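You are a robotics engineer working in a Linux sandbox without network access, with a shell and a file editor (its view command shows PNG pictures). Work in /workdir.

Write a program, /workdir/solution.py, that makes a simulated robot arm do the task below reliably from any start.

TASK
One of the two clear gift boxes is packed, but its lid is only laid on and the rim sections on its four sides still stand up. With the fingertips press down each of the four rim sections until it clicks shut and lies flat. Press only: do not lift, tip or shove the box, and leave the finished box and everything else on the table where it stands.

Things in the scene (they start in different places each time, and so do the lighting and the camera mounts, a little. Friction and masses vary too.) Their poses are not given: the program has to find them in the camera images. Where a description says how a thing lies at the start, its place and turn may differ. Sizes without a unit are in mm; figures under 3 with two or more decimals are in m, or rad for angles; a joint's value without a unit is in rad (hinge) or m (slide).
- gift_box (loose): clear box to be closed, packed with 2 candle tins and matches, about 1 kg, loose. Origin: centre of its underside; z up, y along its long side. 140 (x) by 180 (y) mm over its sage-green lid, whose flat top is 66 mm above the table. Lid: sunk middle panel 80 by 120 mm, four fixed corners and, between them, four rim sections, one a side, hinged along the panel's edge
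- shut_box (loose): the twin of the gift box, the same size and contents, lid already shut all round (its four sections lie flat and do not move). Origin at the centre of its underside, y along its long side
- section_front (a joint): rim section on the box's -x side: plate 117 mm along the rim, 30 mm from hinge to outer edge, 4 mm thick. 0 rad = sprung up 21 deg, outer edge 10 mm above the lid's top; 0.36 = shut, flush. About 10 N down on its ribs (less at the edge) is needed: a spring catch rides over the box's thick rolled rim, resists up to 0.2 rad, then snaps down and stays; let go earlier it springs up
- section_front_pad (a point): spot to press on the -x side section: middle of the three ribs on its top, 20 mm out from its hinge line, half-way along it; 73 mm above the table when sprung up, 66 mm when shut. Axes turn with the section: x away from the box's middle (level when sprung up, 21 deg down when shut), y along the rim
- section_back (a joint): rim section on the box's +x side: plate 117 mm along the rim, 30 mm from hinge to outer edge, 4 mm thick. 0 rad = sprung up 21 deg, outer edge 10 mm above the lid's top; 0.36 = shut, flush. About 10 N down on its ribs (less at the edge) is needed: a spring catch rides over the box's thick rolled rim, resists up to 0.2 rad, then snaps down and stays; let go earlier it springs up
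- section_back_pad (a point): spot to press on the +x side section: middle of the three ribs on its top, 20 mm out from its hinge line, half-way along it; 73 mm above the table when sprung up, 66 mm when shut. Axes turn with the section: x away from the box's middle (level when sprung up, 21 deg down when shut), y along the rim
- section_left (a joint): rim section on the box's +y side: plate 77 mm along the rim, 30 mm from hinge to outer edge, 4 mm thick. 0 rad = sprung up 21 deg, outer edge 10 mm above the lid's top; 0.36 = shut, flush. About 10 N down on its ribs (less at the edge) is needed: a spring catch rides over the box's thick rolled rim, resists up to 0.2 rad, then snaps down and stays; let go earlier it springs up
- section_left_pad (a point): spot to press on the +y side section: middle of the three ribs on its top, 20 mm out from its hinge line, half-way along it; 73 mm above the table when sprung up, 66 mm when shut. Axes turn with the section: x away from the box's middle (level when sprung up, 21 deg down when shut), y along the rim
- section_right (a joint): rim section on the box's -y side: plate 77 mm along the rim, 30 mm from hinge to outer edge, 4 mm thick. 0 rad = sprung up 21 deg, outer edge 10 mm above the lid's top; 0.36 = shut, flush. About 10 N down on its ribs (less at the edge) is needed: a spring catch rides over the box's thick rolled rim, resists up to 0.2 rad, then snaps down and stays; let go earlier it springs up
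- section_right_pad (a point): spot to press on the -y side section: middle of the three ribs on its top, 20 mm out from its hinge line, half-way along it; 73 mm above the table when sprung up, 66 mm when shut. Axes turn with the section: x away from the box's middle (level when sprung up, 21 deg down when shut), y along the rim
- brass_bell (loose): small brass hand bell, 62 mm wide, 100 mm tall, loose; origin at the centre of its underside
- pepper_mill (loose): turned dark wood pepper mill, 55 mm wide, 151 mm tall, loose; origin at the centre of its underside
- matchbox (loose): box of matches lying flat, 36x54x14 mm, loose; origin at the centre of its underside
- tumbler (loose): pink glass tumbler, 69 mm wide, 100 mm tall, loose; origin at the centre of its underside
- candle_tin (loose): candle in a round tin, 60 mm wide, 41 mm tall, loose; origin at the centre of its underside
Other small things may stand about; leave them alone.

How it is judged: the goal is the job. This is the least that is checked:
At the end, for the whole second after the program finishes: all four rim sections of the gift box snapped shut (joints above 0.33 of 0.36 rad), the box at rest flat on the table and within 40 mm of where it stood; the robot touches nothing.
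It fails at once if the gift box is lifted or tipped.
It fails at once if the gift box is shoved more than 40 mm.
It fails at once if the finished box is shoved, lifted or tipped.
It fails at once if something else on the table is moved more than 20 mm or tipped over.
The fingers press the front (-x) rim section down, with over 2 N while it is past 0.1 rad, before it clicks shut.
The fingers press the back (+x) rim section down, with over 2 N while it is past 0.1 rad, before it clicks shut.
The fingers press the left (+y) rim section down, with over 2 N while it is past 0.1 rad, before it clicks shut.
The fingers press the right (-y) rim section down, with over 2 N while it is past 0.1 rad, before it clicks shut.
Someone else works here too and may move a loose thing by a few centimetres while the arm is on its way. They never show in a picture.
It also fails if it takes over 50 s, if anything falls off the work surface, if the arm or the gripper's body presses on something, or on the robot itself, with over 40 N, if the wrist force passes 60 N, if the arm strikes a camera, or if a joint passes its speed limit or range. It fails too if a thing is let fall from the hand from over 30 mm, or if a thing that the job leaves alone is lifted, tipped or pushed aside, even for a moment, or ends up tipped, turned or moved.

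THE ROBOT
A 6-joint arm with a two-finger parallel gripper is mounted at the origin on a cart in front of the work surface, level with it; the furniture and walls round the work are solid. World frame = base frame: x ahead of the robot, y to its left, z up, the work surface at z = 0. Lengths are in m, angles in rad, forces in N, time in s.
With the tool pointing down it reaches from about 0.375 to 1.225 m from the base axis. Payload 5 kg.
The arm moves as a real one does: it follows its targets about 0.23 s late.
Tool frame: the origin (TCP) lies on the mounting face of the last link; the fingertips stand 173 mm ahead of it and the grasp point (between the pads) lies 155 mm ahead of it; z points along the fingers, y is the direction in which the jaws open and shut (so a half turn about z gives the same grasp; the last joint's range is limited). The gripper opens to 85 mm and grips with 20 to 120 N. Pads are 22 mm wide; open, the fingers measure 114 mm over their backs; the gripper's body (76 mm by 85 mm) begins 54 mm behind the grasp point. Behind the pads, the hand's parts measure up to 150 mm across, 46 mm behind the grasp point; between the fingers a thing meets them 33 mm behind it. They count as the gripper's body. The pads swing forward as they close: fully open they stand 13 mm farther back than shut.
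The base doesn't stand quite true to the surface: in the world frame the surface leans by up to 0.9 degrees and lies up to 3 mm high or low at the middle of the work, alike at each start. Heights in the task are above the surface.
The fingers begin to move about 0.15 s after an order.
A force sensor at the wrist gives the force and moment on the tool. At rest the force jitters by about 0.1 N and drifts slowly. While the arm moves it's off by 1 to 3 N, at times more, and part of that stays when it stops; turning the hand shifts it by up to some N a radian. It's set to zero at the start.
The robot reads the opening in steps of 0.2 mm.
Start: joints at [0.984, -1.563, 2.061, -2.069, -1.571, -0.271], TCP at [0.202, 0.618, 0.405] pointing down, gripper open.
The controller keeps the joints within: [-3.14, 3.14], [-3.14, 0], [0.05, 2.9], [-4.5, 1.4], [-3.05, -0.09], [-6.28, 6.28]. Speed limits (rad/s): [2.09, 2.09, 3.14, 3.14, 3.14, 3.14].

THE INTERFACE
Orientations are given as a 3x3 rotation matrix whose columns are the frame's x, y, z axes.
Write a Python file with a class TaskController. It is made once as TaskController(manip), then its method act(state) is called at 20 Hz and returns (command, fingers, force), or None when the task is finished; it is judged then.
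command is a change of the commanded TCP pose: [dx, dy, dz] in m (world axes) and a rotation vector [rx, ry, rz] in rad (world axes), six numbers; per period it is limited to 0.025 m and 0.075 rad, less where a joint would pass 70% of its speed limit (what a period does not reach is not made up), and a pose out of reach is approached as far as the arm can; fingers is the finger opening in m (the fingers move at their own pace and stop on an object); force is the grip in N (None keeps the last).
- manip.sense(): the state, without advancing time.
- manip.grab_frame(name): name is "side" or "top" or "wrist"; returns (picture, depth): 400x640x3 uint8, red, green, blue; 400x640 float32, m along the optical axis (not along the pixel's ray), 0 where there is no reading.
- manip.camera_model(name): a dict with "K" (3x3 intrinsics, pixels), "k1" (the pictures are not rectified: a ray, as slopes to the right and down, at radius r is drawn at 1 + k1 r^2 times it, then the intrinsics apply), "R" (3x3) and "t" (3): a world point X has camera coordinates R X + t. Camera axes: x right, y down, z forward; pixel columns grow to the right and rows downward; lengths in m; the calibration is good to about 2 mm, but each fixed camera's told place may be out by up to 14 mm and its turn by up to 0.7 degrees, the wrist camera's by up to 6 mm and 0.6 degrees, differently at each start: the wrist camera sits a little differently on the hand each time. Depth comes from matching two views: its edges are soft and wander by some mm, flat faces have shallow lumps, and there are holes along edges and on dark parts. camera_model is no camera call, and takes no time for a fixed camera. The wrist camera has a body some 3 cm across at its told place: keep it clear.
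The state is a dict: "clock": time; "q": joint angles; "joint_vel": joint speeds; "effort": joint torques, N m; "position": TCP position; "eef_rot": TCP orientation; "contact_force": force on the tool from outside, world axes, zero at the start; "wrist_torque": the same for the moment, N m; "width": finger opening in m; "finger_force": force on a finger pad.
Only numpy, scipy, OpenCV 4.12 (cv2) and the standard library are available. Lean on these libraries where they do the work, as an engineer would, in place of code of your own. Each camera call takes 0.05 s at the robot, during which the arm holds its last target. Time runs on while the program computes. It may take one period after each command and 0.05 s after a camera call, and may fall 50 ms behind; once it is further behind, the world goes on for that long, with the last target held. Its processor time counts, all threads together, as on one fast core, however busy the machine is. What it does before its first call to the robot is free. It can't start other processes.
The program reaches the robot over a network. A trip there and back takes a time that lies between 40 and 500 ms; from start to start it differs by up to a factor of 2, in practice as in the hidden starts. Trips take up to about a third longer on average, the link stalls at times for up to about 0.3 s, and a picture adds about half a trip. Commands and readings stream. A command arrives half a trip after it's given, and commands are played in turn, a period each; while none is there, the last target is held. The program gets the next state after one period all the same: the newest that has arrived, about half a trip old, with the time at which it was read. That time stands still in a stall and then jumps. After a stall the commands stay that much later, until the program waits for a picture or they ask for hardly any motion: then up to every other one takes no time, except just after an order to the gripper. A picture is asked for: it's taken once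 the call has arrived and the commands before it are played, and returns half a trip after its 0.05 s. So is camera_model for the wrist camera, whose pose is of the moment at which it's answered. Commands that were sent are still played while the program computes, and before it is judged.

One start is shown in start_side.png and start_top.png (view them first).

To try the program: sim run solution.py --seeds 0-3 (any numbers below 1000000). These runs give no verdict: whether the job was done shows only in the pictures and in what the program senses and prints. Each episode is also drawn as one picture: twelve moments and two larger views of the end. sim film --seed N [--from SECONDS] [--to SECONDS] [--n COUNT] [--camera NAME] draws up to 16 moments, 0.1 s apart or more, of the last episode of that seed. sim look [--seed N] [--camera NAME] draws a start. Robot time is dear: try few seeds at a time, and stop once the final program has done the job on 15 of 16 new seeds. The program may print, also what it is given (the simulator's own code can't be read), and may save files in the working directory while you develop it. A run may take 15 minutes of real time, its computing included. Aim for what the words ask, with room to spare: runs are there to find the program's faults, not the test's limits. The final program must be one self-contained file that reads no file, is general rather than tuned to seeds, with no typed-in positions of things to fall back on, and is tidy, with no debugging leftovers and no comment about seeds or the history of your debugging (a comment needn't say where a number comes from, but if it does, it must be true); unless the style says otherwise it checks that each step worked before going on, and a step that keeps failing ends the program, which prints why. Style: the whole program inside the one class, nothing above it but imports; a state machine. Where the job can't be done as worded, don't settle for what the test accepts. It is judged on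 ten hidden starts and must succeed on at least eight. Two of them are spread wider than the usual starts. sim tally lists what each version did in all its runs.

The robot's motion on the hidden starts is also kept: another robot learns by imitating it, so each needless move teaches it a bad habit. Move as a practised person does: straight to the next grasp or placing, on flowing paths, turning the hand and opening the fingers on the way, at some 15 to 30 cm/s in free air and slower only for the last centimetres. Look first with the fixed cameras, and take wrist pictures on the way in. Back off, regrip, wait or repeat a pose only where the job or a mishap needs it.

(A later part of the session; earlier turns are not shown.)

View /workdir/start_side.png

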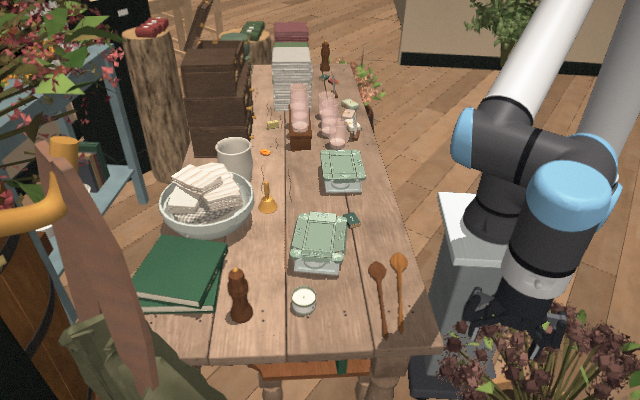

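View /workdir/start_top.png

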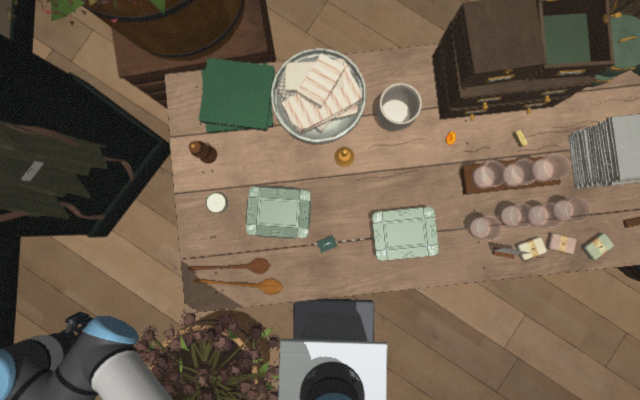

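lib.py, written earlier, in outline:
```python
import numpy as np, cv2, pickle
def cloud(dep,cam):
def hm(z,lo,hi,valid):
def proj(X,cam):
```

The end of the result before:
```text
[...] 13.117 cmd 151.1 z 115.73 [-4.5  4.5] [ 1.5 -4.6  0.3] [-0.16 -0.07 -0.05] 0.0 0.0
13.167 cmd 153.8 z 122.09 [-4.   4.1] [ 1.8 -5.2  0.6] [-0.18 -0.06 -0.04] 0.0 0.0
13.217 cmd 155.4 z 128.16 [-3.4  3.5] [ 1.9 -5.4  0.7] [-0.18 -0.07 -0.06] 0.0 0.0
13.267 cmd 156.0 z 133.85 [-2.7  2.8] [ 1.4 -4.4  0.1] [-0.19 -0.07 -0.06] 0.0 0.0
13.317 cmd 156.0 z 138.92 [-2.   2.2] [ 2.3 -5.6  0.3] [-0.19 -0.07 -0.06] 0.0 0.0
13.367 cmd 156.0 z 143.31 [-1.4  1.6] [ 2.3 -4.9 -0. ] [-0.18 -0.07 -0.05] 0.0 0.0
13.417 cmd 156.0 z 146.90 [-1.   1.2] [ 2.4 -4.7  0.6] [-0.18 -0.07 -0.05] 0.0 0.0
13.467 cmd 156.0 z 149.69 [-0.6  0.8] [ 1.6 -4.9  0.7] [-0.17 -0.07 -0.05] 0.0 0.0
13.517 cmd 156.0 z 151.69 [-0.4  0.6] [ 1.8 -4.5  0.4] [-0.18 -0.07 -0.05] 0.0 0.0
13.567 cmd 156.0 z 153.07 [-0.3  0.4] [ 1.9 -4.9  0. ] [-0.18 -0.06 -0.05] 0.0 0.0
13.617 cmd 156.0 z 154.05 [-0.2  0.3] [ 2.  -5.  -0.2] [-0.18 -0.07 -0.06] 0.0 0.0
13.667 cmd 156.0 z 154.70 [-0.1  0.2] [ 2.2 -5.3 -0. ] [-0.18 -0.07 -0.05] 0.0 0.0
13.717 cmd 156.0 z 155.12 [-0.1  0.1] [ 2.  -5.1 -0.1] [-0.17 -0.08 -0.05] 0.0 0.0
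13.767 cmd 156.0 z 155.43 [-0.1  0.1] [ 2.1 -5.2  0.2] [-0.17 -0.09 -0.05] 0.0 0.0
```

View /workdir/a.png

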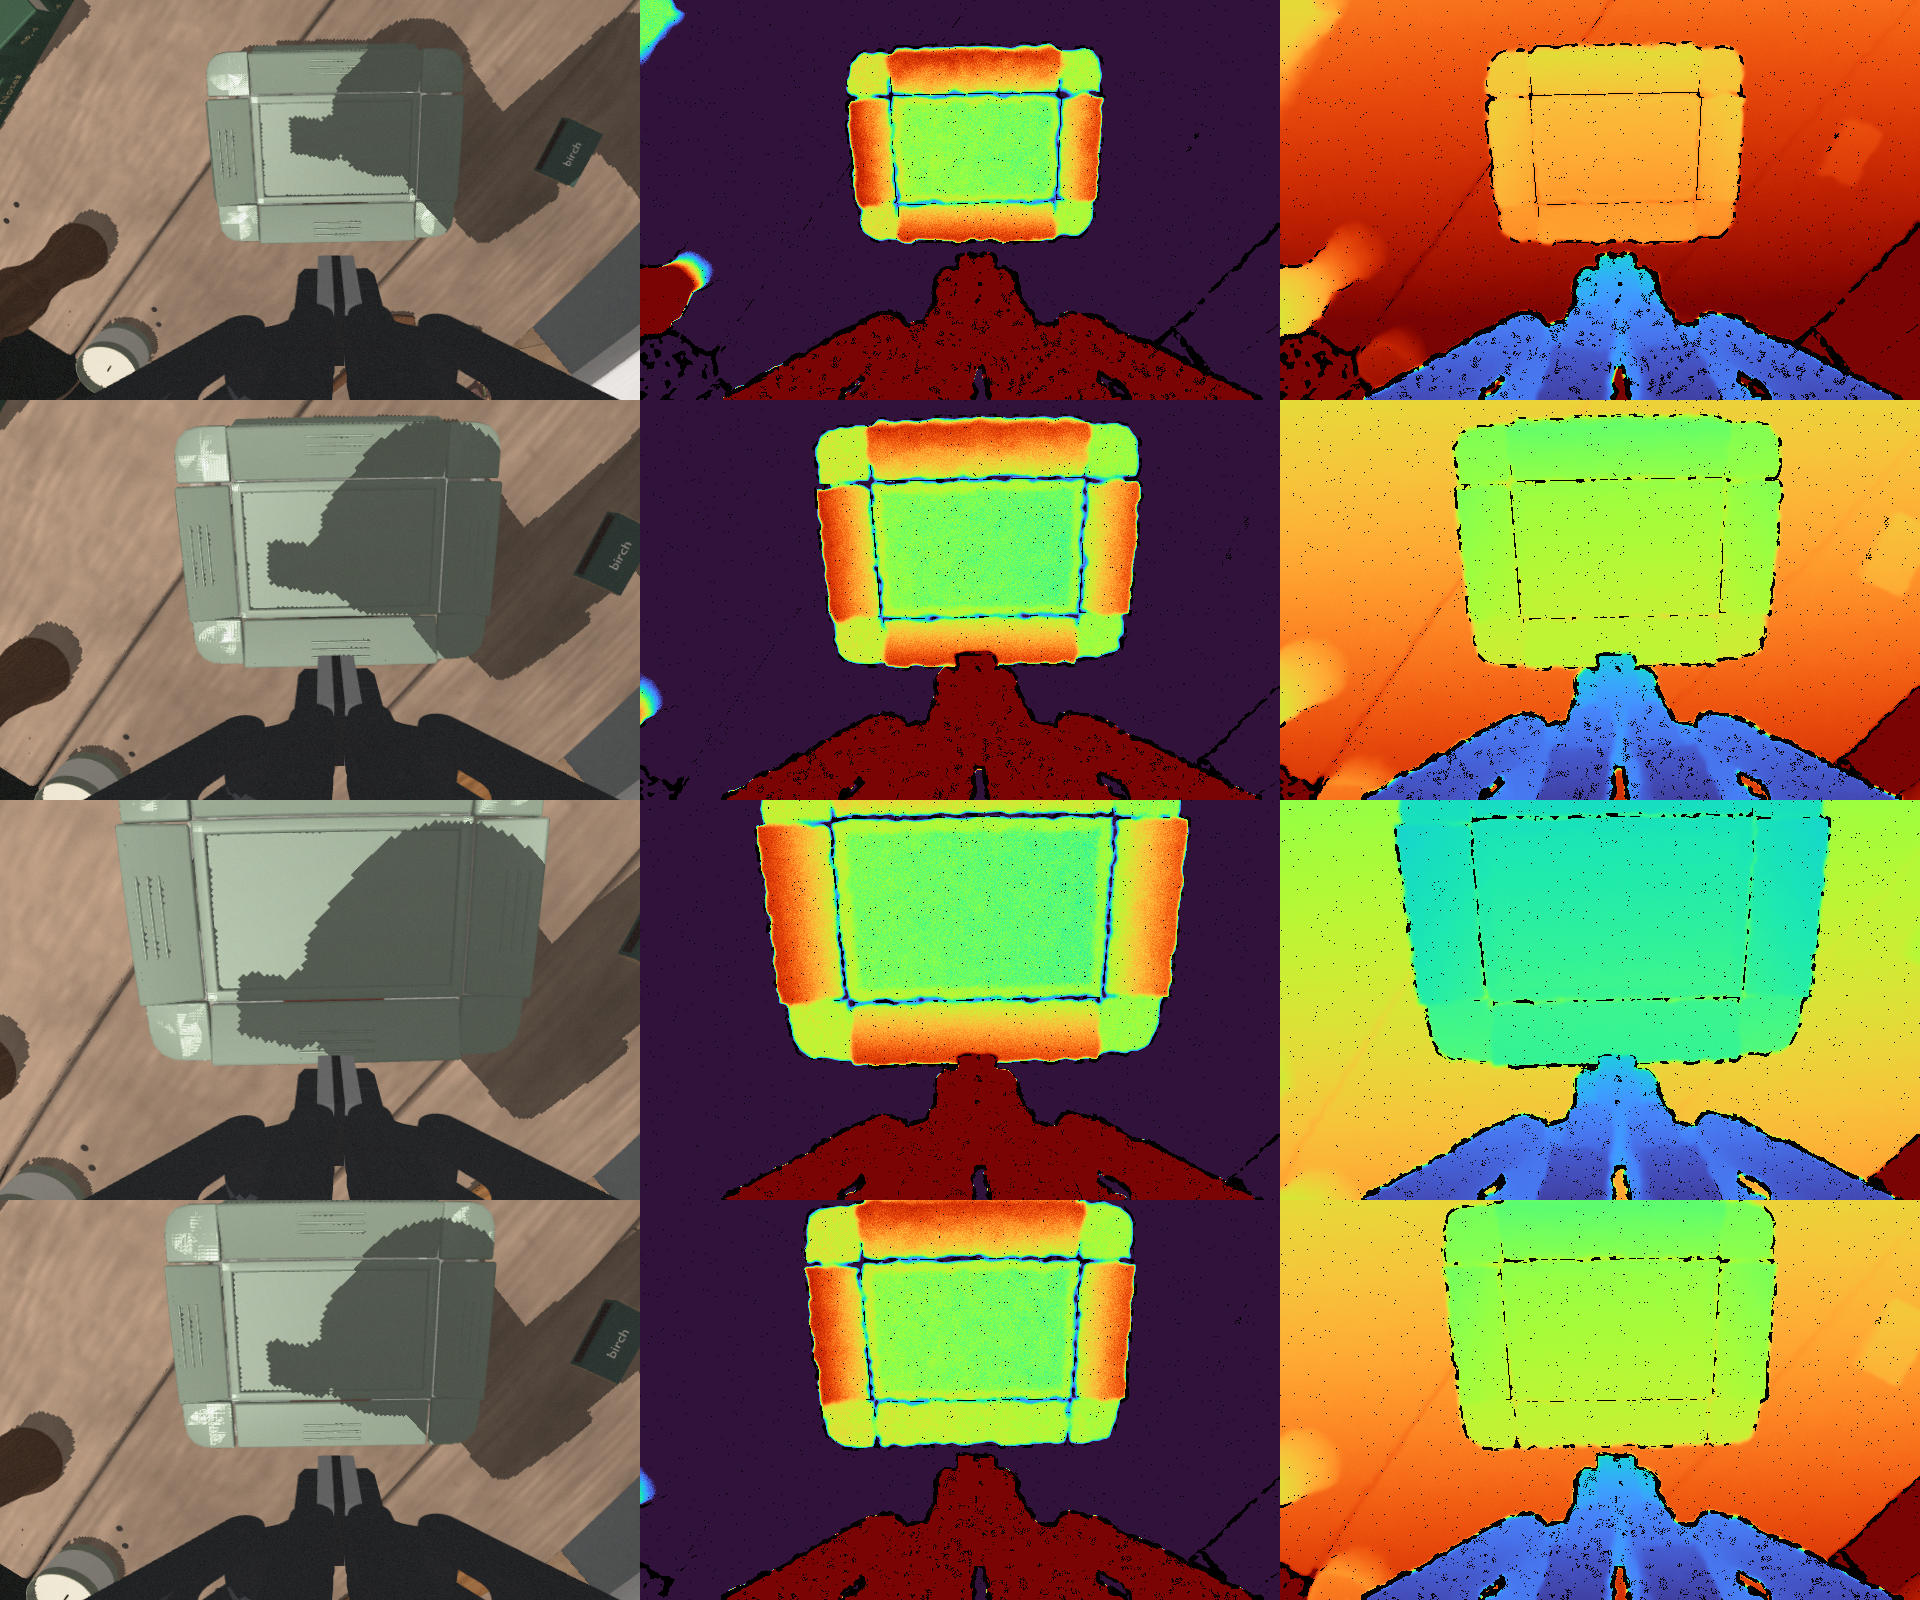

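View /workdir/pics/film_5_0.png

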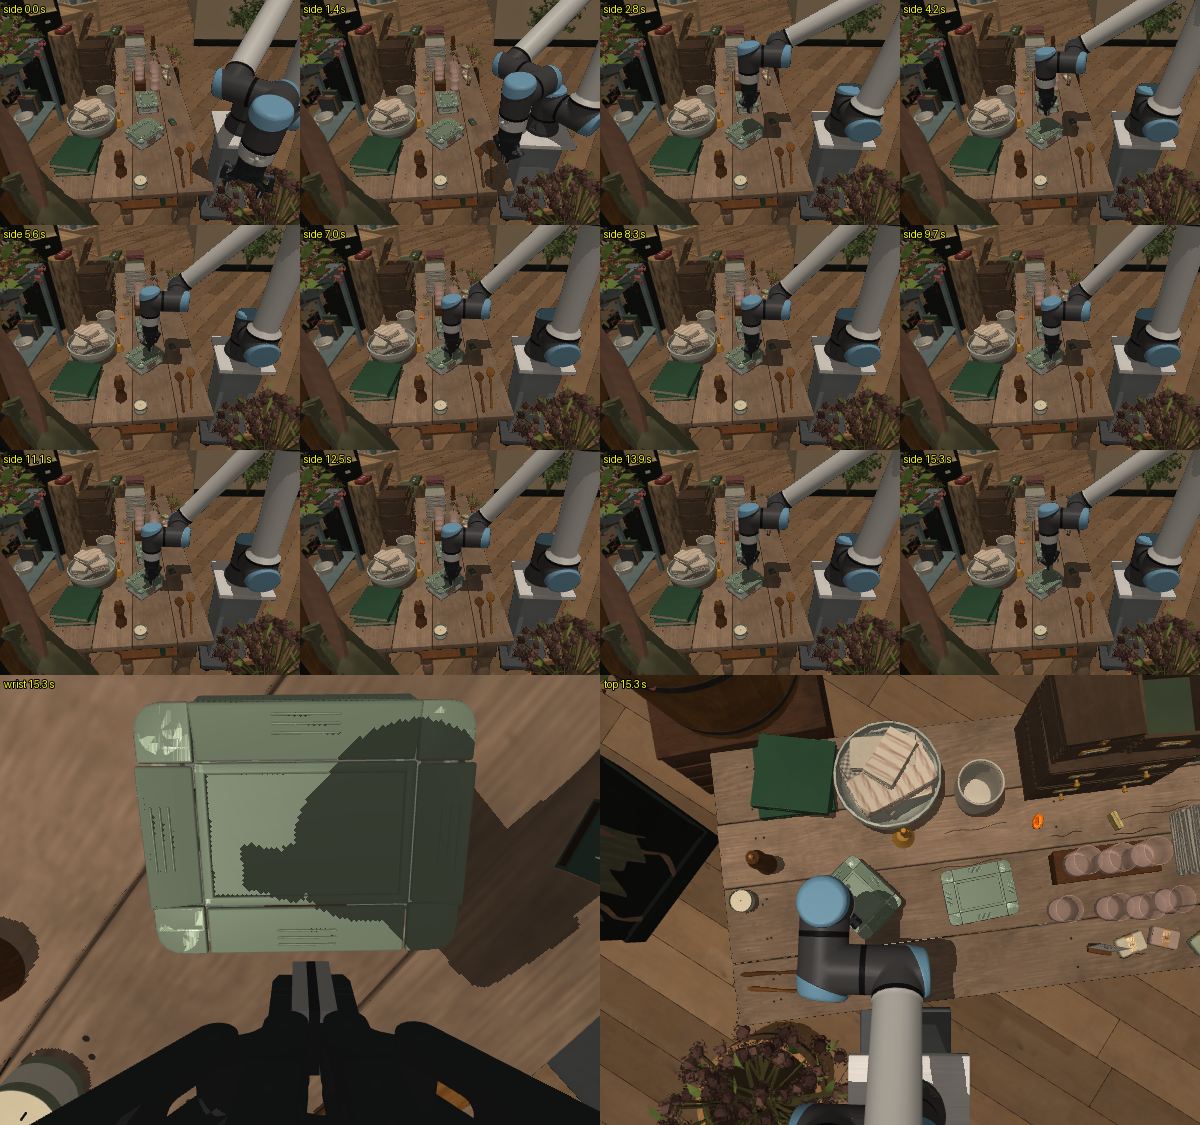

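```bash
cd /workdir; for s in $(seq 4 27); do sim look --seed $s --camera top; done | tail -3; ls pics | head -40
cat > v4.py <<'E'
from lib import *
np.set_printoptions(precision=4,suppress=True)
log,pics=pickle.load(open('d/exp1.pkl','rb'))
im,dep,cam,st=pics[0]
T=(cloud(dep,cam)-st['position'])@st['eef_rot']*1e3
m=(dep>0)&(T[...,2]<190);Q=T[m]
for z in range(70,186,4):
    q=Q[(Q[:,2]>=z)&(Q[:,2]<z+4)]
    if len(q)>5: print(z,len(q),'y',np.percentile(q[:,1],[1,50,99]).round(1),'x',np.percentile(q[:,0],[5,50,95]).round(1))
s=np.s_[240:340,280:400]
cv2.imwrite('a.png',cv2.resize(np.hstack([im[s][...,::-1]*2,hm(T[...,0],0,20,m)[s],hm(T[...,2],130,190,m)[s]]),None,fx=5,fy=5,interpolation=cv2.INTER_NEAREST))
for y in(-7,0,7):print(proj(st['position']+st['eef_rot']@np.array([.011,y*1e-3,.173]),cam))
E
python3 v4.py
```

View /workdir/a.png

```text
picture: /workdir/pics/look_22.png
picture: /workdir/pics/look_23.png
picture: /workdir/pics/look_24.png
film_5_0.png
look_1.png
look_10.png
look_11.png
look_12.png
look_13.png
look_14.png
look_15.png
look_16.png
look_17.png
look_18.png
look_19.png
look_2.png
look_20.png
look_21.png
look_22.png
look_23.png
look_24.png
look_3.png
look_4.png
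look_5.png
look_6.png
look_7.png
look_8.png
look_9.png
86 127 y [-14.5   7.8  17.4] x [13.7 14.3 15. ]
90 1893 y [-18.1   6.8  53.6] x [ 9.3 13.7 14.6]
94 3708 y [-49.5   6.1  53.7] x [ 7.8  9.6 14.3]
98 3882 y [-47.4   5.4  51.4] x [ 4.8  9.2 14.4]
102 3103 y [-46.1   5.2  48.7] x [ 4.5  8.9 14.1]
106 2248 y [-46.5   4.5  49.9] x [ 1.4  8.7 11.8]
110 3419 y [-40.5  -8.5  42. ] x [-6.3  7.4  9.5]
114 4092 y [-38.2  -1.9  39.2] x [-10.1   7.6   9.5]
118 2321 y [-38.1   4.2  42.1] x [-10.5   8.6  10.3]
122 1602 y [-44.6   3.3  42.9] x [-10.8   8.3  10.1]
126 799 y [-58.4   2.7  56. ] x [-17.3   6.1  10.2]
130 1018 y [-43.9   1.2  46.6] x [-13.    3.3   8.6]
134 507 y [-66.2   0.7  49.3] x [-20.    7.4   8.5]
138 435 y [-45.4  -0.1  57.4] x [-22.5   7.6   8.4]
142 539 y [-44.9  -0.8  52.2] x [-21.1   6.7   8.5]
146 463 y [-48.5  -0.6  52.8] x [-28.5   4.9   8.5]
150 406 y [-51.8   0.2  49.8] x [-17.    5.4   8.3]
154 331 y [-49.2   1.3  49.2] x [-14.9   6.    8.3]
158 240 y [-13.4   1.1  15.8] x [-4.   6.8  8.4]
162 122 y [-45.    0.7  38.6] x [-45.1   5.2   7.9]
166 69 y [-62.5   2.9  51.8] x [-47.9   1.8   6.2]
170 43 y [-54.7  -1.2  36.8] x [-21.2  -0.4   4.7]
174 21 y [-95.5   2.1  39.6] x [-54.3  -3.1   2.5]
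178 29 y [-78.6   1.8  60.4] x [-56.6  -4.2   1.6]
182 18 y [-115.9   -8.8   43.2] x [-73.  -14.6  -1. ]
[314.8495 239.8794]
[333.1699 239.8703]
[351.4835 239.8487]
```

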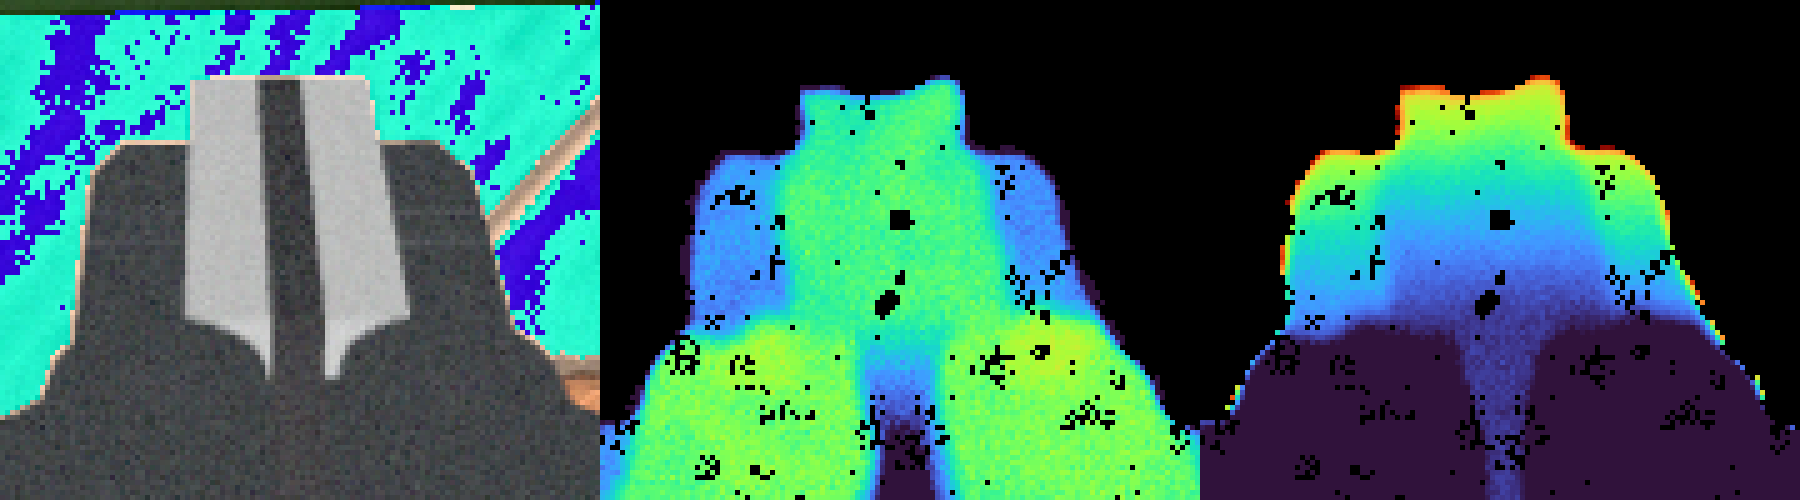

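```bash
cd /workdir; cat > v5.py <<'E'
from lib import *
ims=[cv2.imread(f'pics/look_{i}.png') for i in range(1,25)];print(ims[0].shape)
h,w=ims[0].shape[:2];ims=[cv2.resize(i,(640,400))[90:320,150:540] for i in ims]
cv2.imwrite('a.png',np.vstack([np.hstack(ims[r*4:r*4+4]) for r in range(6)]))
log,pics=pickle.load(open('d/exp1.pkl','rb'))
im,dep,cam,st=pics[0]
A=(cloud(np.ones_like(dep),cam)-st['position'])@st['eef_rot'];C=(-cam['R'].T@cam['t']-st['position'])@st['eef_rot']
r=A[255,336]-C;print(C+r*(.0078-C[0])/r[0])
E
python3 v5.py
```

View /workdir/a.png

```text
(400, 640, 3)
[0.0078     0.00092577 0.16625417]
```

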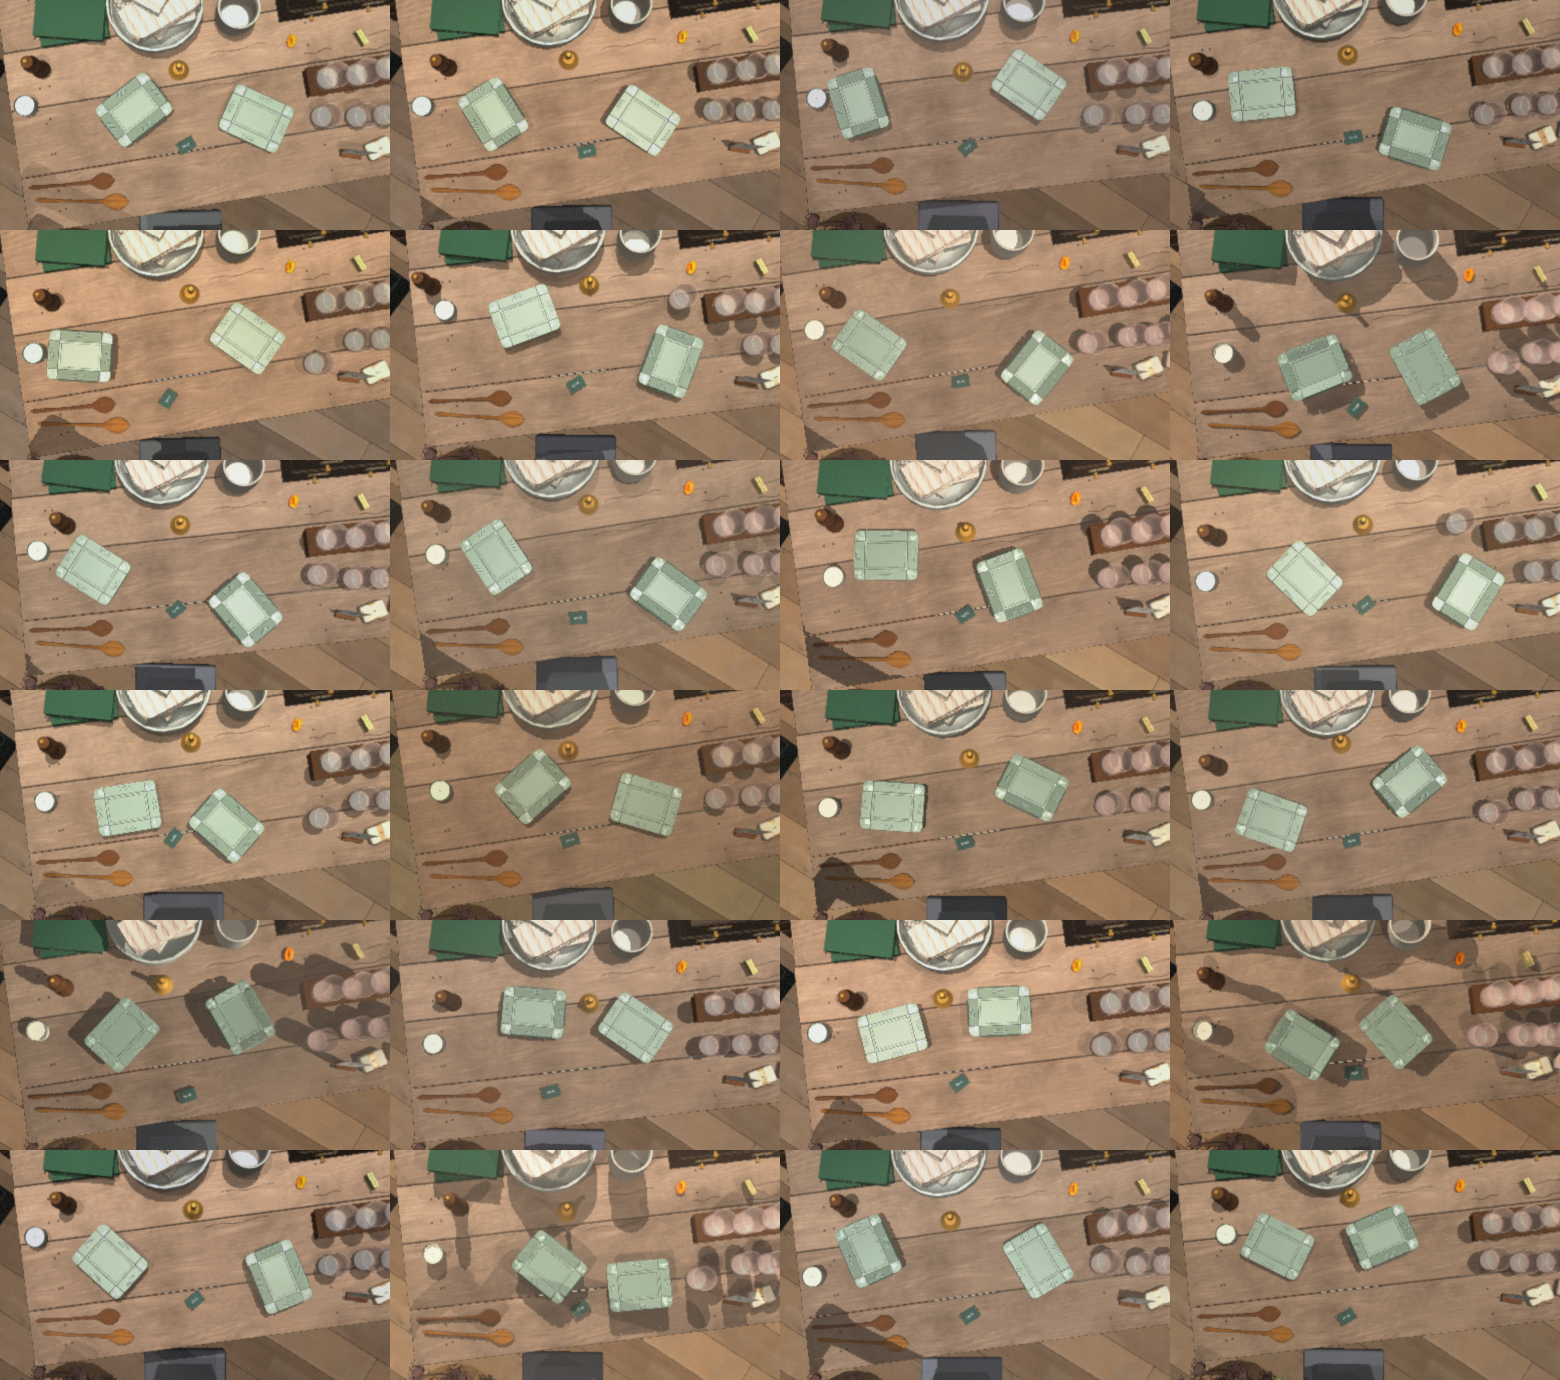

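```bash
cd /workdir; cat > solution.py <<'E'
import cv2
import numpy as np
from scipy.optimize import least_squares


class TaskController:
    """Presses the four rim sections of the open gift box shut with the closed fingertips.

    survey -> approach -> inspect -> (travel -> press) x 4 -> approach -> inspect -> finished

    Each state is a method that returns the next hand pose, or None if it only changed state.
    A hand pose is (x, y, z, yaw) of the fingertips, with the tool pointing down.
    """

    PERIOD = 0.05
    TIME_LIMIT = 44.0
    MAX_TRIES = 3

    # Hand
    TIP = 0.173
    PAD_HALF_WIDTH = 0.011
    GRIP = 40.0
    INNER_REACH = 0.46              # long moves keep this far from the base axis
    # Closed hand as blocks: centre x, half x, half y, height of the underside above the tips.
    HAND = np.array([[0.0, 0.011, 0.018, 0.0],          # fingers
                     [0.0, 0.020, 0.046, 0.038],        # lower links
                     [0.0, 0.020, 0.068, 0.064],        # knuckles
                     [0.0, 0.040, 0.045, 0.072],        # body
                     [0.070, 0.022, 0.022, 0.120]])     # camera
    ROOM = 0.025                    # clearance wanted round the hand

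    # Lid
    LID_HALF = np.array([0.070, 0.090])
    PANEL_HALF = np.array([0.040, 0.060])
    CORNER_RADIUS = 0.012
    PANEL_SUNK = 0.002
    LID_BAND = (0.035, 0.100)       # heights at which a camera may report a lid
    SIDES = ("back", "left", "front", "right")
    OUTWARD = np.array([[1, 0], [0, 1], [-1, 0], [0, -1]])
    PAD_OUT = 0.020                 # hinge to ribs
    RAISED = 0.0035                 # ribs this far above the lid's top are not shut
    CELL = 0.004

    # Motion
    SPEED = 0.28
    ACCEL = 0.7
    TURN_RATE = 1.1
    VIEW_HEIGHT = 0.110             # fingertips above the lid for a wrist picture
    VIEW_BACK = 0.025               # fingertips behind the lid's middle, so as not to hide it
    HOVER = 0.018                   # fingertips above the lid where a press begins

    # Press
    PRESS_SPEED = 0.035
    CREEP_SPEED = 0.006
    MAX_LEAD = 0.011                # of the command over the last reported height
    TOUCH_HEIGHT = 0.009            # above the lid's top, where a raised section pushes back
    STROKE = 0.008                  # from there: past the click, short of the hard stop
    TOUCH_FORCE = 2.0
    CATCH_FORCE = 4.0
    MAX_FORCE = 18.0

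    def __init__(self, manip):
        self.manip = manip
        self.templates = [(a, self._template(a)) for a in np.radians(np.arange(0, 180, 6))]
        self.state = self._survey
        self.now = None             # newest reading
        self.tip = None             # measured fingertip position
        self.pose = None            # commanded hand pose
        self.path = []
        self.waited = 0
        self.tries = {}
        self.problem = None
        self.box = None
        self.other_boxes = []
        self.obstacles = np.empty((0, 3))
        self.to_press = [0, 1, 2, 3]
        self.side = None
        self.stroke = None
        self.height_error = 0.0     # of the wrist camera, as found by touch

        self.top = manip.camera_model("top")
        wrist = manip.camera_model("wrist")
        start = manip.sense()
        self.mount_rot = start["eef_rot"].T @ wrist["R"].T
        self.mount_pos = start["eef_rot"].T @ (-wrist["R"].T @ wrist["t"] - start["position"])
        self.mount_checked = False
        self.top_rays = self._rays(self.top)
        self.wrist_rays = self._rays(wrist)

    def act(self, state):
        self._read(state)
        if self.pose is None:
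            self.pose = self._measured_pose()
        if state["clock"] > self.TIME_LIMIT and self.problem is None:
            self._give_up("out of time")
        target = None
        while target is None:
            if self.state is None:
                return None
            target = self.state()
        step, self.pose = target - self.pose, target
        return np.r_[step[:3], 0.0, 0.0, step[3]], 0.0, self.GRIP

    # ------------------------------------------------------------------ states

    def _survey(self):
        """Find the boxes from above and head for the one whose rim stands higher."""
        picture, depth = self.manip.grab_frame("top")
        eye = -self.top["R"].T @ self.top["t"]
        rays = self.top_rays @ self.top["R"].astype(np.float32)
        lids = self._find_lids(picture, depth, eye, rays, self.templates)
        lids.sort(key=lambda lid: -np.nanmean(lid["rise"]))
        if not lids or (len(lids) == 1 and np.nanmean(lids[0]["rise"]) < self.RAISED):
            self._retry("no open box in the top picture")
            return self.pose
        self.box, self.other_boxes = lids[0], lids[1:]
        self._note_obstacles(eye + rays[depth > 0] * depth[depth > 0, None])
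        self._head_for_view(self._working_yaw())

    def _approach(self):
        """Go to the viewing pose and let the arm catch up."""
        if self.path:
            return self.path.pop(0)
        if np.linalg.norm(self.tip - self.pose[:3]) < 0.006:
            self.state = self._inspect
            return None
        self.waited += 1
        if self.waited * self.PERIOD > 2.0 and self._retry("the viewing pose was not reached"):
            yaw, self.pose = self.pose[3], self._measured_pose()
            self._head_for_view(yaw)
        return self.pose

    def _inspect(self):
        """Locate the lid with the wrist camera and see which sections stand up."""
        lid = self._look_at_box()
        if lid is None:
            if self._retry("the box is not in the wrist picture"):
                self._head_for_view(self.pose[3], self.VIEW_HEIGHT + 0.08)
            return None
        self.box = lid
        self.to_press = [side for side, rise in enumerate(lid["rise"])
                         if (side in self.to_press if np.isnan(rise) else rise > self.RAISED)]
        if self.to_press:
            self._head_for_section()
        elif self.side is not None:
            print("Done: all four rim sections lie flat.")
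            self.state = None
        elif self.other_boxes:
            self.box, self.to_press = self.other_boxes.pop(0), [0, 1, 2, 3]
            self._head_for_view(self._working_yaw())
        else:
            self._give_up("no box has a raised rim section")

    def _travel(self):
        """Swing over to the next section, arriving on the way down."""
        if self.path:
            return self.path.pop(0)
        self.stroke = dict(free=[self.now["contact_force"][2]], touch=None, peak=0.0, extra=0.0)
        self.waited = 0
        self.state = self._press

    def _press(self):
        """Push down until the force has risen and collapsed again: the click."""
        stroke, height = self.stroke, self.tip[2]
        flat = self._pad(self.side)[2]
        force = self.now["contact_force"][2]
        load = force - np.median(stroke["free"])
        if stroke["touch"] is None:
            if load > self.TOUCH_FORCE and height < flat + self.HOVER - 0.003:
                stroke["touch"] = height
            elif height > flat + self.TOUCH_HEIGHT + 0.003:
                stroke["free"].append(force)

        floor = flat + 0.002
        if stroke["touch"] is not None:
            stroke["peak"] = max(stroke["peak"], load)
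            if (stroke["peak"] > self.CATCH_FORCE and load < 0.3 * stroke["peak"]
                    and height < stroke["touch"] - 0.003):
                return self._clicked(stroke["touch"] - self.TOUCH_HEIGHT - flat)
            floor = np.clip(stroke["touch"] - self.STROKE, flat - 0.001, flat + 0.005)

        self.waited += 1
        if load > self.MAX_FORCE or stroke["extra"] > 0.005 or self.waited * self.PERIOD > 5.0:
            self._head_for_view(self.pose[3])
            return None
        if height < floor + 0.001:
            stroke["extra"] += self.CREEP_SPEED * self.PERIOD
        lowest = max(floor - stroke["extra"], height - self.MAX_LEAD)
        target = self.pose.copy()
        target[2] -= np.clip(target[2] - lowest, 0.0, self.PRESS_SPEED * self.PERIOD)
        return target

    def _withdraw(self):
        """Lift clear after giving up, then end."""
        if self.path:
            return self.path.pop(0)
        self.state = None

    # ------------------------------------------------------------- transitions

    def _clicked(self, height_error):
        self.height_error += 0.6 * np.clip(height_error, -0.004, 0.004)
        self.to_press.remove(self.side)
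        if self.to_press:
            self._head_for_section()
        else:
            self._head_for_view(self.pose[3])

    def _head_for_view(self, yaw, height=VIEW_HEIGHT):
        x, y = self.box["centre"] - self.VIEW_BACK * self._heading(yaw)
        goal = np.array([x, y, self.box["top"] + height, yaw])
        while self._clearance([goal]) < self.ROOM and goal[2] < self.box["top"] + 0.2:
            goal[2] += 0.02
        self.path = self._plan(goal, 0.0)
        self.waited = 0
        self.state = self._approach

    def _head_for_section(self):
        """Take the nearest raised section, turning the hand only if it needs the room."""
        self.side = min(self.to_press, key=lambda s: np.linalg.norm(self._pad(s) - self.pose[:3]))
        if not self._retry(f"the {self.SIDES[self.side]} section does not click shut"):
            return
        pad = self._pad(self.side)
        yaw = self._pick_yaw([pad], self.pose[3], self.ROOM / 2)
        if self._clearance([np.r_[pad, yaw]]) <= 0.0:
            return self._give_up(f"no room for the hand at the {self.SIDES[self.side]} section")
        self.path = self._plan(np.r_[pad[:2], pad[2] + self.HOVER, yaw], self.PRESS_SPEED)
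        self.state = self._travel

    def _retry(self, step):
        """Count a try of a step; give up and return False once it has had all its tries."""
        self.tries[step] = self.tries.get(step, 0) + 1
        if self.tries[step] > self.MAX_TRIES:
            self._give_up(step)
        return self.problem is None

    def _give_up(self, problem):
        print(f"Giving up: {problem}.")
        self.problem = problem
        goal = self.pose.copy()
        goal[2] = max(goal[2], self.LID_BAND[1] + self.VIEW_HEIGHT)
        self.path = self._timed(np.linspace(self.pose, goal, 20), 0.0)
        self.state = self._withdraw

    # ------------------------------------------------------------------ motion

    def _read(self, state):
        self.now = state
        self.tip = state["position"] + self.TIP * state["eef_rot"][:, 2]

    def _measured_pose(self):
        yaw = np.arctan2(self.now["eef_rot"][1, 0], self.now["eef_rot"][0, 0])
        return np.r_[self.tip, yaw if self.pose is None else self._near(yaw, self.pose[3], 2 * np.pi)]

    @staticmethod
    def _near(angle, reference, period):
        """The angle, shifted by whole periods to lie nearest the reference."""
        return angle + period * np.round((reference - angle) / period)

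    @staticmethod
    def _heading(yaw):
        return np.array([np.cos(yaw), np.sin(yaw)])

    @staticmethod
    def _axes(yaw):
        return np.array([[np.cos(yaw), -np.sin(yaw)], [np.sin(yaw), np.cos(yaw)]])

    def _pad(self, side):
        """Where the ribs of a section are once it is shut."""
        local = self.OUTWARD[side] * (self.PANEL_HALF + self.PAD_OUT)
        return np.r_[self.box["centre"] + self._axes(self.box["yaw"]) @ local,
                     self.box["top"] + self.box["slope"] @ local + self.height_error]

    def _working_yaw(self):
        """One hand yaw for all four sections, between the present one and the arm's bearing."""
        bearing = np.arctan2(self.box["centre"][1], self.box["centre"][0])
        pads = [self._pad(side) for side in range(4)]
        return self._pick_yaw(pads, (self.pose[3] + bearing) / 2, self.ROOM)

    def _pick_yaw(self, pads, wanted, room):
        """The yaw square to the box that leaves room at the pads with the least turn."""
        def cost(yaw):
            lack = room - self._clearance([np.r_[pad, yaw] for pad in pads])
            return abs(yaw - wanted) + 400 * max(lack, 0.0)
        square = self._near(self.box["yaw"], wanted, np.pi / 2)
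        return min(square + np.pi / 2 * np.array([0, -1, 1]), key=cost)

    def _clearance(self, poses):
        """Least distance between the hand at these poses and the tall things on the table."""
        least = 2 * self.ROOM
        centre_x, half_x, half_y, underside = self.HAND.T
        for pose in poses:
            offset = self.obstacles - pose[:3]
            offset = offset[np.abs(offset[:, :2]).max(axis=1) < 0.15]
            x, y = (offset[:, :2] @ self._axes(pose[3])).T
            gaps = np.array([np.abs(x[:, None] - centre_x) - half_x,
                             np.abs(y[:, None]) - half_y, underside - offset[:, 2:]])
            least = np.linalg.norm(gaps.clip(0.0), axis=0).min(initial=least)
        return least

    def _plan(self, goal, end_speed):
        """Poses along the lowest smooth arc to the goal that clears the tall things."""
        start = self.pose
        needed = min(self.ROOM, 0.8 * self._clearance([start, goal]))
        u = np.linspace(0.0, 1.0, 61)[:, None]
        for lift in np.arange(0.0, 0.2, 0.02):
            first, second = (2 * start + goal) / 3, (start + 2 * goal) / 3
            if start[2] < self.box["top"] + self.HOVER:
                first = start + [0.0, 0.0, 0.045, 0.0]
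            if end_speed > 0.0:
                second = goal + [0.0, 0.0, 0.022, 0.0]
            if np.linalg.norm(goal[:2] - start[:2]) > 0.25:
                for point in (first, second):
                    point[:2] *= max(1.0, self.INNER_REACH / np.linalg.norm(point[:2]))
                    point[2] = max(start[2], goal[2])
            first[2] += lift
            second[2] += lift
            curve = ((1 - u) ** 3 * start + 3 * (1 - u) ** 2 * u * first
                     + 3 * (1 - u) * u ** 2 * second + u ** 3 * goal)
            if self._clearance(curve[::3]) >= needed:
                break
        return self._timed(curve, end_speed)

    def _timed(self, curve, end_speed):
        """Resample a curve to one pose a period, within the speed and acceleration limits."""
        steps = np.diff(curve, axis=0)
        lengths = np.maximum(np.linalg.norm(steps[:, :3], axis=1),
                             np.abs(steps[:, 3]) * self.SPEED / self.TURN_RATE) + 1e-9
        along = np.r_[0.0, np.cumsum(lengths)]
        speed = np.sqrt(np.minimum(2 * self.ACCEL * along,
                                   end_speed ** 2 + 2 * self.ACCEL * (along[-1] - along)))
        speed = np.minimum(speed, self.SPEED)
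        times = np.r_[0.0, np.cumsum(2 * lengths / (speed[1:] + speed[:-1]))]
        ticks = np.linspace(0.0, times[-1], int(np.ceil(times[-1] / self.PERIOD)) + 1)[1:]
        return list(np.column_stack([np.interp(ticks, times, column) for column in curve.T]))

    # ------------------------------------------------------------------ vision

    @staticmethod
    def _rays(camera):
        """For each pixel, its ray in camera axes, at unit depth."""
        distortion = np.array([camera["k1"], 0.0, 0.0, 0.0])
        x, y = cv2.initInverseRectificationMap(camera["K"], distortion, None, np.eye(3),
                                               (640, 400), cv2.CV_32FC1)
        return np.dstack([x, y, np.ones_like(x)])

    def _look_at_box(self):
        """Take a wrist picture; return the lid nearest to where the box was last seen."""
        picture, depth = self.manip.grab_frame("wrist")
        self._read(self.manip.sense())
        if not self.mount_checked:
            self._check_mount(picture, depth)
        picture, depth = picture[::2, ::2], depth[::2, ::2]
        hand_rot = self.now["eef_rot"]
        eye = self.now["position"] + hand_rot @ self.mount_pos
        rays = self.wrist_rays[::2, ::2] @ (hand_rot @ self.mount_rot).T.astype(np.float32)
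        yaw = self.box["yaw"]
        templates = [(self._near(a, yaw, np.pi), template) for a, template in self.templates]
        lids = self._find_lids(picture, depth, eye, rays,
                               [item for item in templates if abs(item[0] - yaw) < 0.6])
        lids = [lid for lid in lids if np.linalg.norm(lid["centre"] - self.box["centre"]) < 0.11]
        return min(lids, key=lambda lid: np.linalg.norm(lid["centre"] - self.box["centre"]),
                   default=None)

    def _check_mount(self, picture, depth):
        """Correct the wrist camera's place on the hand by where it sees the closed fingertips."""
        window = np.s_[200:330, 260:410]
        picture, depth = picture[window].astype(np.float32), depth[window]
        rays = self.wrist_rays[window] @ self.mount_rot.T
        x, y, z = np.moveaxis(self.mount_pos + rays * depth[..., None], 2, 0)
        fingers = (depth > 0) & (z < self.TIP + 0.015)
        shafts = fingers & (z > self.TIP - 0.035) & (z < self.TIP - 0.015)
        if self.now["width"] > 0.002 or shafts.sum() < 200:
            return
        middle = np.mean(np.percentile(y[shafts], [5, 95]))
        face = np.median(x[shafts & (np.abs(y - middle) < 0.004)])

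        # Depth edges are soft, so the very tip is taken from the colour edge next to them.
        on_face = self.mount_pos + rays * ((face - self.mount_pos[0]) / rays[..., :1])
        rows = np.flatnonzero((fingers & (np.abs(y - middle) < 0.005)).sum(axis=1) > 10)
        rough = max(rows[0], 8)
        columns = np.abs(on_face[rough, :, 1] - middle) < 0.005
        strip = picture[rough - 8:rough + 9, columns]
        contrast = np.abs(strip[2:] - strip[:-2]).mean(axis=(1, 2))
        inner = np.flatnonzero(contrast > 0.5 * contrast.max())[-1]
        near = np.arange(max(inner - 2, 0), inner + 1)
        edge = rough - 7 + near[contrast[near].argmax()]
        seen = np.array([face, middle, on_face[edge, columns, 2].mean()])
        error = np.array([self.PAD_HALF_WIDTH, 0.0, self.TIP]) - seen
        if np.abs(error).max() < 0.012:
            self.mount_pos = self.mount_pos + error
            self.mount_checked = True

    def _note_obstacles(self, points):
        """Keep one point per centimetre cube of whatever stands well above the lids."""
        tall = points[(points[:, 2] > self.box["top"] + 0.025) & (points[:, 2] < 0.5)]
        away = np.linalg.norm(tall[:, :2] - self.tip[:2], axis=1) > 0.25
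        away &= np.linalg.norm(tall[:, :2] - self.box["centre"], axis=1) < 0.5
        cubes, counts = np.unique(np.round(tall[away] / 0.01), axis=0, return_counts=True)
        self.obstacles = cubes[counts > 1] * 0.01

    def _outline(self, local):
        """Signed distance of points, in the box's axes, from the lid's outline."""
        beyond = np.abs(local) - (self.LID_HALF - self.CORNER_RADIUS)
        return (np.linalg.norm(beyond.clip(0.0), axis=-1)
                + beyond.max(axis=-1).clip(max=0.0) - self.CORNER_RADIUS)

    def _template(self, yaw):
        """Plan view of a lid with a free margin round it; a perfect match scores 1."""
        cells = np.arange(-32, 33) * self.CELL
        distance = self._outline(np.dstack(np.meshgrid(cells, cells, indexing="ij")) @ self._axes(yaw))
        template = (distance < 0.0).astype(np.float32) - ((distance > 0.003) & (distance < 0.015))
        return template / np.abs(template).sum()

    def _find_lids(self, picture, depth, eye, rays, templates):
        """Match the lid's outline to the sage-green parts at lid height; fit each match."""
        points = eye.astype(np.float32) + rays * depth[..., None]
        red, green, blue = cv2.split(picture.astype(np.float32))
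        greenness = (green - red) / (red + green + blue + 1.0)
        sage = (greenness > -0.012) & (greenness < 0.1) & (green > blue)
        low, high = self.LID_BAND
        on_lid = sage & (depth > 0) & (points[..., 2] > low) & (points[..., 2] < high)
        mask = cv2.morphologyEx(on_lid.astype(np.uint8), cv2.MORPH_CLOSE, np.ones((3, 3)))
        mask = cv2.morphologyEx(mask, cv2.MORPH_OPEN, np.ones((5, 5)))
        on_lid &= mask > 0
        if on_lid.sum() < 500:
            return []
        surface = points[on_lid]

        corner = surface[:, :2].min(axis=0) - 0.04
        shape = ((surface[:, :2].max(axis=0) + 0.04 - corner) / self.CELL).astype(int)
        plan = np.zeros(shape, np.float32)
        for group, vote in ((points[(depth > 0) & (points[..., 2] < high)], -1.0), (surface, 1.0)):
            i, j = np.round((group[:, :2] - corner) / self.CELL).astype(int).T
            inside = (i >= 0) & (i < shape[0]) & (j >= 0) & (j < shape[1])
            plan[i[inside], j[inside]] = vote
        scores = np.array([cv2.filter2D(plan, -1, template, borderType=cv2.BORDER_CONSTANT)
                           for _, template in templates])

        # Borders of the mask, less those made by the frame or by something in front of the lid.
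        hidden = ((depth > 0) & (points[..., 2] > high + 0.02)).astype(np.uint8)
        hidden[[0, -1]] = hidden[:, [0, -1]] = 1
        border = (mask > cv2.erode(mask, None)) & (cv2.dilate(hidden, np.ones((9, 9))) == 0)

        lids = []
        while scores.max() > 0.45 and len(lids) < 3:
            k, i, j = np.unravel_index(scores.argmax(), scores.shape)
            score = scores[k, i, j]
            scores[:, max(i - 25, 0):i + 26, max(j - 25, 0):j + 26] = 0.0
            guess = np.r_[corner + self.CELL * np.array([i, j]), templates[k][0]]
            lid = self._fit_lid(guess, surface, points[border][:, 2], eye, rays[border])
            if lid is not None:
                lid["score"] = score
                lids.append(lid)
        return lids

    def _fit_lid(self, guess, surface, border_heights, eye, border_rays):
        """Refine a lid's pose on its border; measure its top and the rise of each section."""
        def local(xy, pose):
            return (xy - pose[:2]) @ self._axes(pose[2])

        surface = surface[self._outline(local(surface[:, :2], guess)) < 0.01]
        level = np.median(surface[:, 2])
        heights = border_heights.clip(level - 0.002, level + 0.011)
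        border = eye[:2] + border_rays[:, :2] * ((heights - eye[2]) / border_rays[:, 2])[:, None]
        border = border[np.abs(self._outline(local(border, guess))) < 0.012]
        if len(border) < 60:
            return None
        fit = least_squares(lambda pose: self._outline(local(border, pose)), guess,
                            loss="soft_l1", f_scale=0.002, x_scale=[1.0, 1.0, 10.0], ftol=1e-4)
        if np.median(np.abs(fit.fun)) > 0.004:
            return None

        xy, z = local(surface[:, :2], fit.x), surface[:, 2]
        panel = (np.abs(xy) < self.PANEL_HALF - 0.009).all(axis=1)
        if panel.sum() < 100:
            return None
        plane = np.linalg.lstsq(np.c_[xy[panel], np.ones(panel.sum())], z[panel], rcond=None)[0]
        slope, top = plane[:2], plane[2] + self.PANEL_SUNK
        above = z - top - xy @ slope
        rise = np.full(4, np.nan)
        for side, outward in enumerate(self.OUTWARD):
            half = np.where(outward != 0, 0.005, self.PANEL_HALF - 0.012)
            ribs = (np.abs(xy - outward * (self.PANEL_HALF + self.PAD_OUT)) < half).all(axis=1)
            if ribs.sum() > 20:
                rise[side] = np.median(above[ribs])
        if np.isnan(rise).sum() > 2:
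            return None
        return dict(centre=fit.x[:2], yaw=fit.x[2], top=top, slope=slope, rise=rise)
E
cat > off.py <<'E'
import pickle,time,numpy as np
from solution import TaskController as T
np.set_printoptions(precision=4,suppress=True,linewidth=200)
def show(l): return 'None' if l is None else f"c {l['centre']} yaw {l['yaw']:.3f} top {l['top']*1e3:.1f} slope {l['slope']} rise {(l['rise']*1e3).round(1)} sc {l.get('score',0):.2f}"
class M:
    def __init__(s,D): s.D=D;s.st=D['st']
    def camera_model(s,n): return s.D[n][2]
    def sense(s): return s.st
    def grab_frame(s,n): return s.D[n][:2]
for k in (3,2,1,0):
    D=pickle.load(open(f'd/cap{k}.pkl','rb'));m=M(D);t=time.process_time();c=T(m);t1=time.process_time();c.act(m.st);print(k,t1-t,time.process_time()-t1,len(c.obstacles),len(c.path),c.path[-1])
    for l in [c.box]+c.other_boxes: print('  ',show(l))
    print('   clear',[[round(1e3*c._clearance([np.r_[c._pad(s),c.path[-1][3]+d]])) for s in range(4)] for d in(0,np.pi/2)])
log,pics=pickle.load(open('d/exp1.pkl','rb'));mp=c.mount_pos.copy()
for im,dep,cam,st in pics:
    D['wrist']=(im,dep,cam);m.st=st;c.mount_checked=False;c.mount_pos=mp.copy();t=time.process_time();l=c._look_at_box();print(show(l),(c.mount_pos-mp)*1e3,time.process_time()-t)
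import cv2
for i in range(1,25):
    f=cv2.imread(f'pics/look_{i}.png')[170:280,170:480].astype(float);g=(f[...,1]-f[...,2])/f.sum(2)
    k=cv2.erode((g>-.025).astype(np.uint8),np.ones((13,13)))>0
    print(i,np.percentile(g[k],[2,50,98]),np.percentile((f[...,1]-f[...,0])[k],2),np.median(g))
E
python3 off.py
```

```text
3 0.16098315399999996 0.37923294899999993 2502 63 [ 0.515  -0.08    0.1649 -0.2013]
   c [ 0.5395 -0.085 ] yaw 1.369 top 54.9 slope [-0.0633 -0.0113] rise [7.4 3.6 0.6 1.6] sc 0.90
   c [0.5577 0.2621] yaw 2.985 top 60.8 slope [0.0466 0.022 ] rise [-9.6 -7.  -4.6 -3.5] sc 0.87
   clear [[50, 50, 50, 50], [50, 50, 50, 50]]
2 0.14197107399999975 0.4383629710000001 865 48 [0.5904 0.2015 0.1856 0.5564]
   c [0.6117 0.2147] yaw 2.127 top 75.6 slope [-0.0369 -0.0342] rise [ 6.1 10.3  7.   3.3] sc 0.87
   c [ 0.5598 -0.167 ] yaw 2.461 top 73.9 slope [ 0.0446 -0.0222] rise [-3.7  4.  -0.8 -7.5] sc 0.91
   clear [[50, 50, 50, 32], [50, 50, 50, 36]]
1 0.13238386299999982 0.3861762160000004 2808 75 [ 0.5103 -0.2663  0.1753  0.2364]
   c [ 0.5346 -0.2605] yaw 1.807 top 65.3 slope [-0.0273  0.075 ] rise [ 6.3  0.8  2.4 13.7] sc 0.89
   clear [[50, 50, 47, 50], [50, 50, 50, 50]]
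0 0.15426257900000007 0.3797258549999998 894 52 [0.5487 0.1133 0.1783 0.8358]
   c [0.5655 0.1319] yaw 2.407 top 68.3 slope [0.0465 0.0215] rise [ 5.4  5.8 10.4  5.8] sc 0.90
   c [ 0.5773 -0.1749] yaw 0.185 top 68.8 slope [0.0065 0.0245] rise [-4.2 -6.4 -0.6 -3.6] sc 0.91
   clear [[50, 50, 50, 50], [50, 50, 50, 50]]
c [0.5591 0.1318] yaw 2.420 top 64.0 slope [ 0.0016 -0.0114] rise [7.9 8.3 8.8 8.6] sc 0.81 [ 3.0652 -0.4132  7.0954] 0.04530718
c [0.5592 0.1322] yaw 2.421 top 63.9 slope [-0.0002 -0.0122] rise [8.  8.  8.6 8.4] sc 0.79 [ 3.287  -0.615   6.6147] 0.04567258900000004
c [0.559  0.1324] yaw 2.417 top 63.2 slope [ 0.0003 -0.0116] rise [8.  8.1 nan 8.5] sc 0.66 [ 3.1137 -0.568   6.9902] 0.04659704000000042
c [0.5609 0.1311] yaw 2.413 top 64.1 slope [ 0.0012 -0.0122] rise [0.3 8.2 8.7 8.5] sc 0.75 [ 3.245  -0.4598  6.7058] 0.04528420300000002
1 [0.012  0.0316 0.0393] 4.0 -0.07289293849658314
2 [0.0112 0.02   0.0313] 16.0 -0.08254716981132075
3 [0.0111 0.0281 0.0357] 10.0 -0.06994818652849741
4 [0.0169 0.0309 0.041 ] 11.0 -0.07216494845360824
5 [0.008  0.0164 0.0299] 16.0 -0.08764940239043825
6 [0.0152 0.0281 0.038 ] 14.0 -0.07424593967517401
7 [0.0128 0.0212 0.0296] 20.0 -0.07600950118764846
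8 [0.0229 0.034  0.0402] 17.0 -0.07213930348258707
9 [0.0165 0.0307 0.0426] 14.0 -0.06878306878306878
10 [0.0152 0.0305 0.0394] 17.0 -0.06436781609195402
11 [0.0163 0.0267 0.0354] 19.0 -0.07712082262210797
12 [0.0115 0.0193 0.0337] 14.0 -0.07242990654205607
13 [0.0191 0.0337 0.0425] 12.0 -0.07093821510297482
14 [0.0075 0.0163 0.0221] 21.0 -0.08450704225352113
15 [0.0197 0.0281 0.0362] 19.0 -0.07416267942583732
16 [0.0141 0.0255 0.0361] 17.0 -0.07303370786516854
17 [0.0219 0.0338 0.0406] 17.0 -0.06707317073170732
18 [0.0174 0.0303 0.0359] 15.0 -0.0687960687960688
19 [0.0091 0.0179 0.0335] 7.0 -0.08240534521158129
20 [0.0183 0.0278 0.0346] 19.0 -0.0796812749003984
21 [0.0069 0.0283 0.0378] 3.0 -0.07407407407407407
22 [0.0203 0.0295 0.0352] 20.0 -0.07049608355091384
23 [0.0199 0.0333 0.041 ] 14.0 -0.06474820143884892
24 [0.0181 0.0343 0.0414] 17.0 -0.07162534435261708
```

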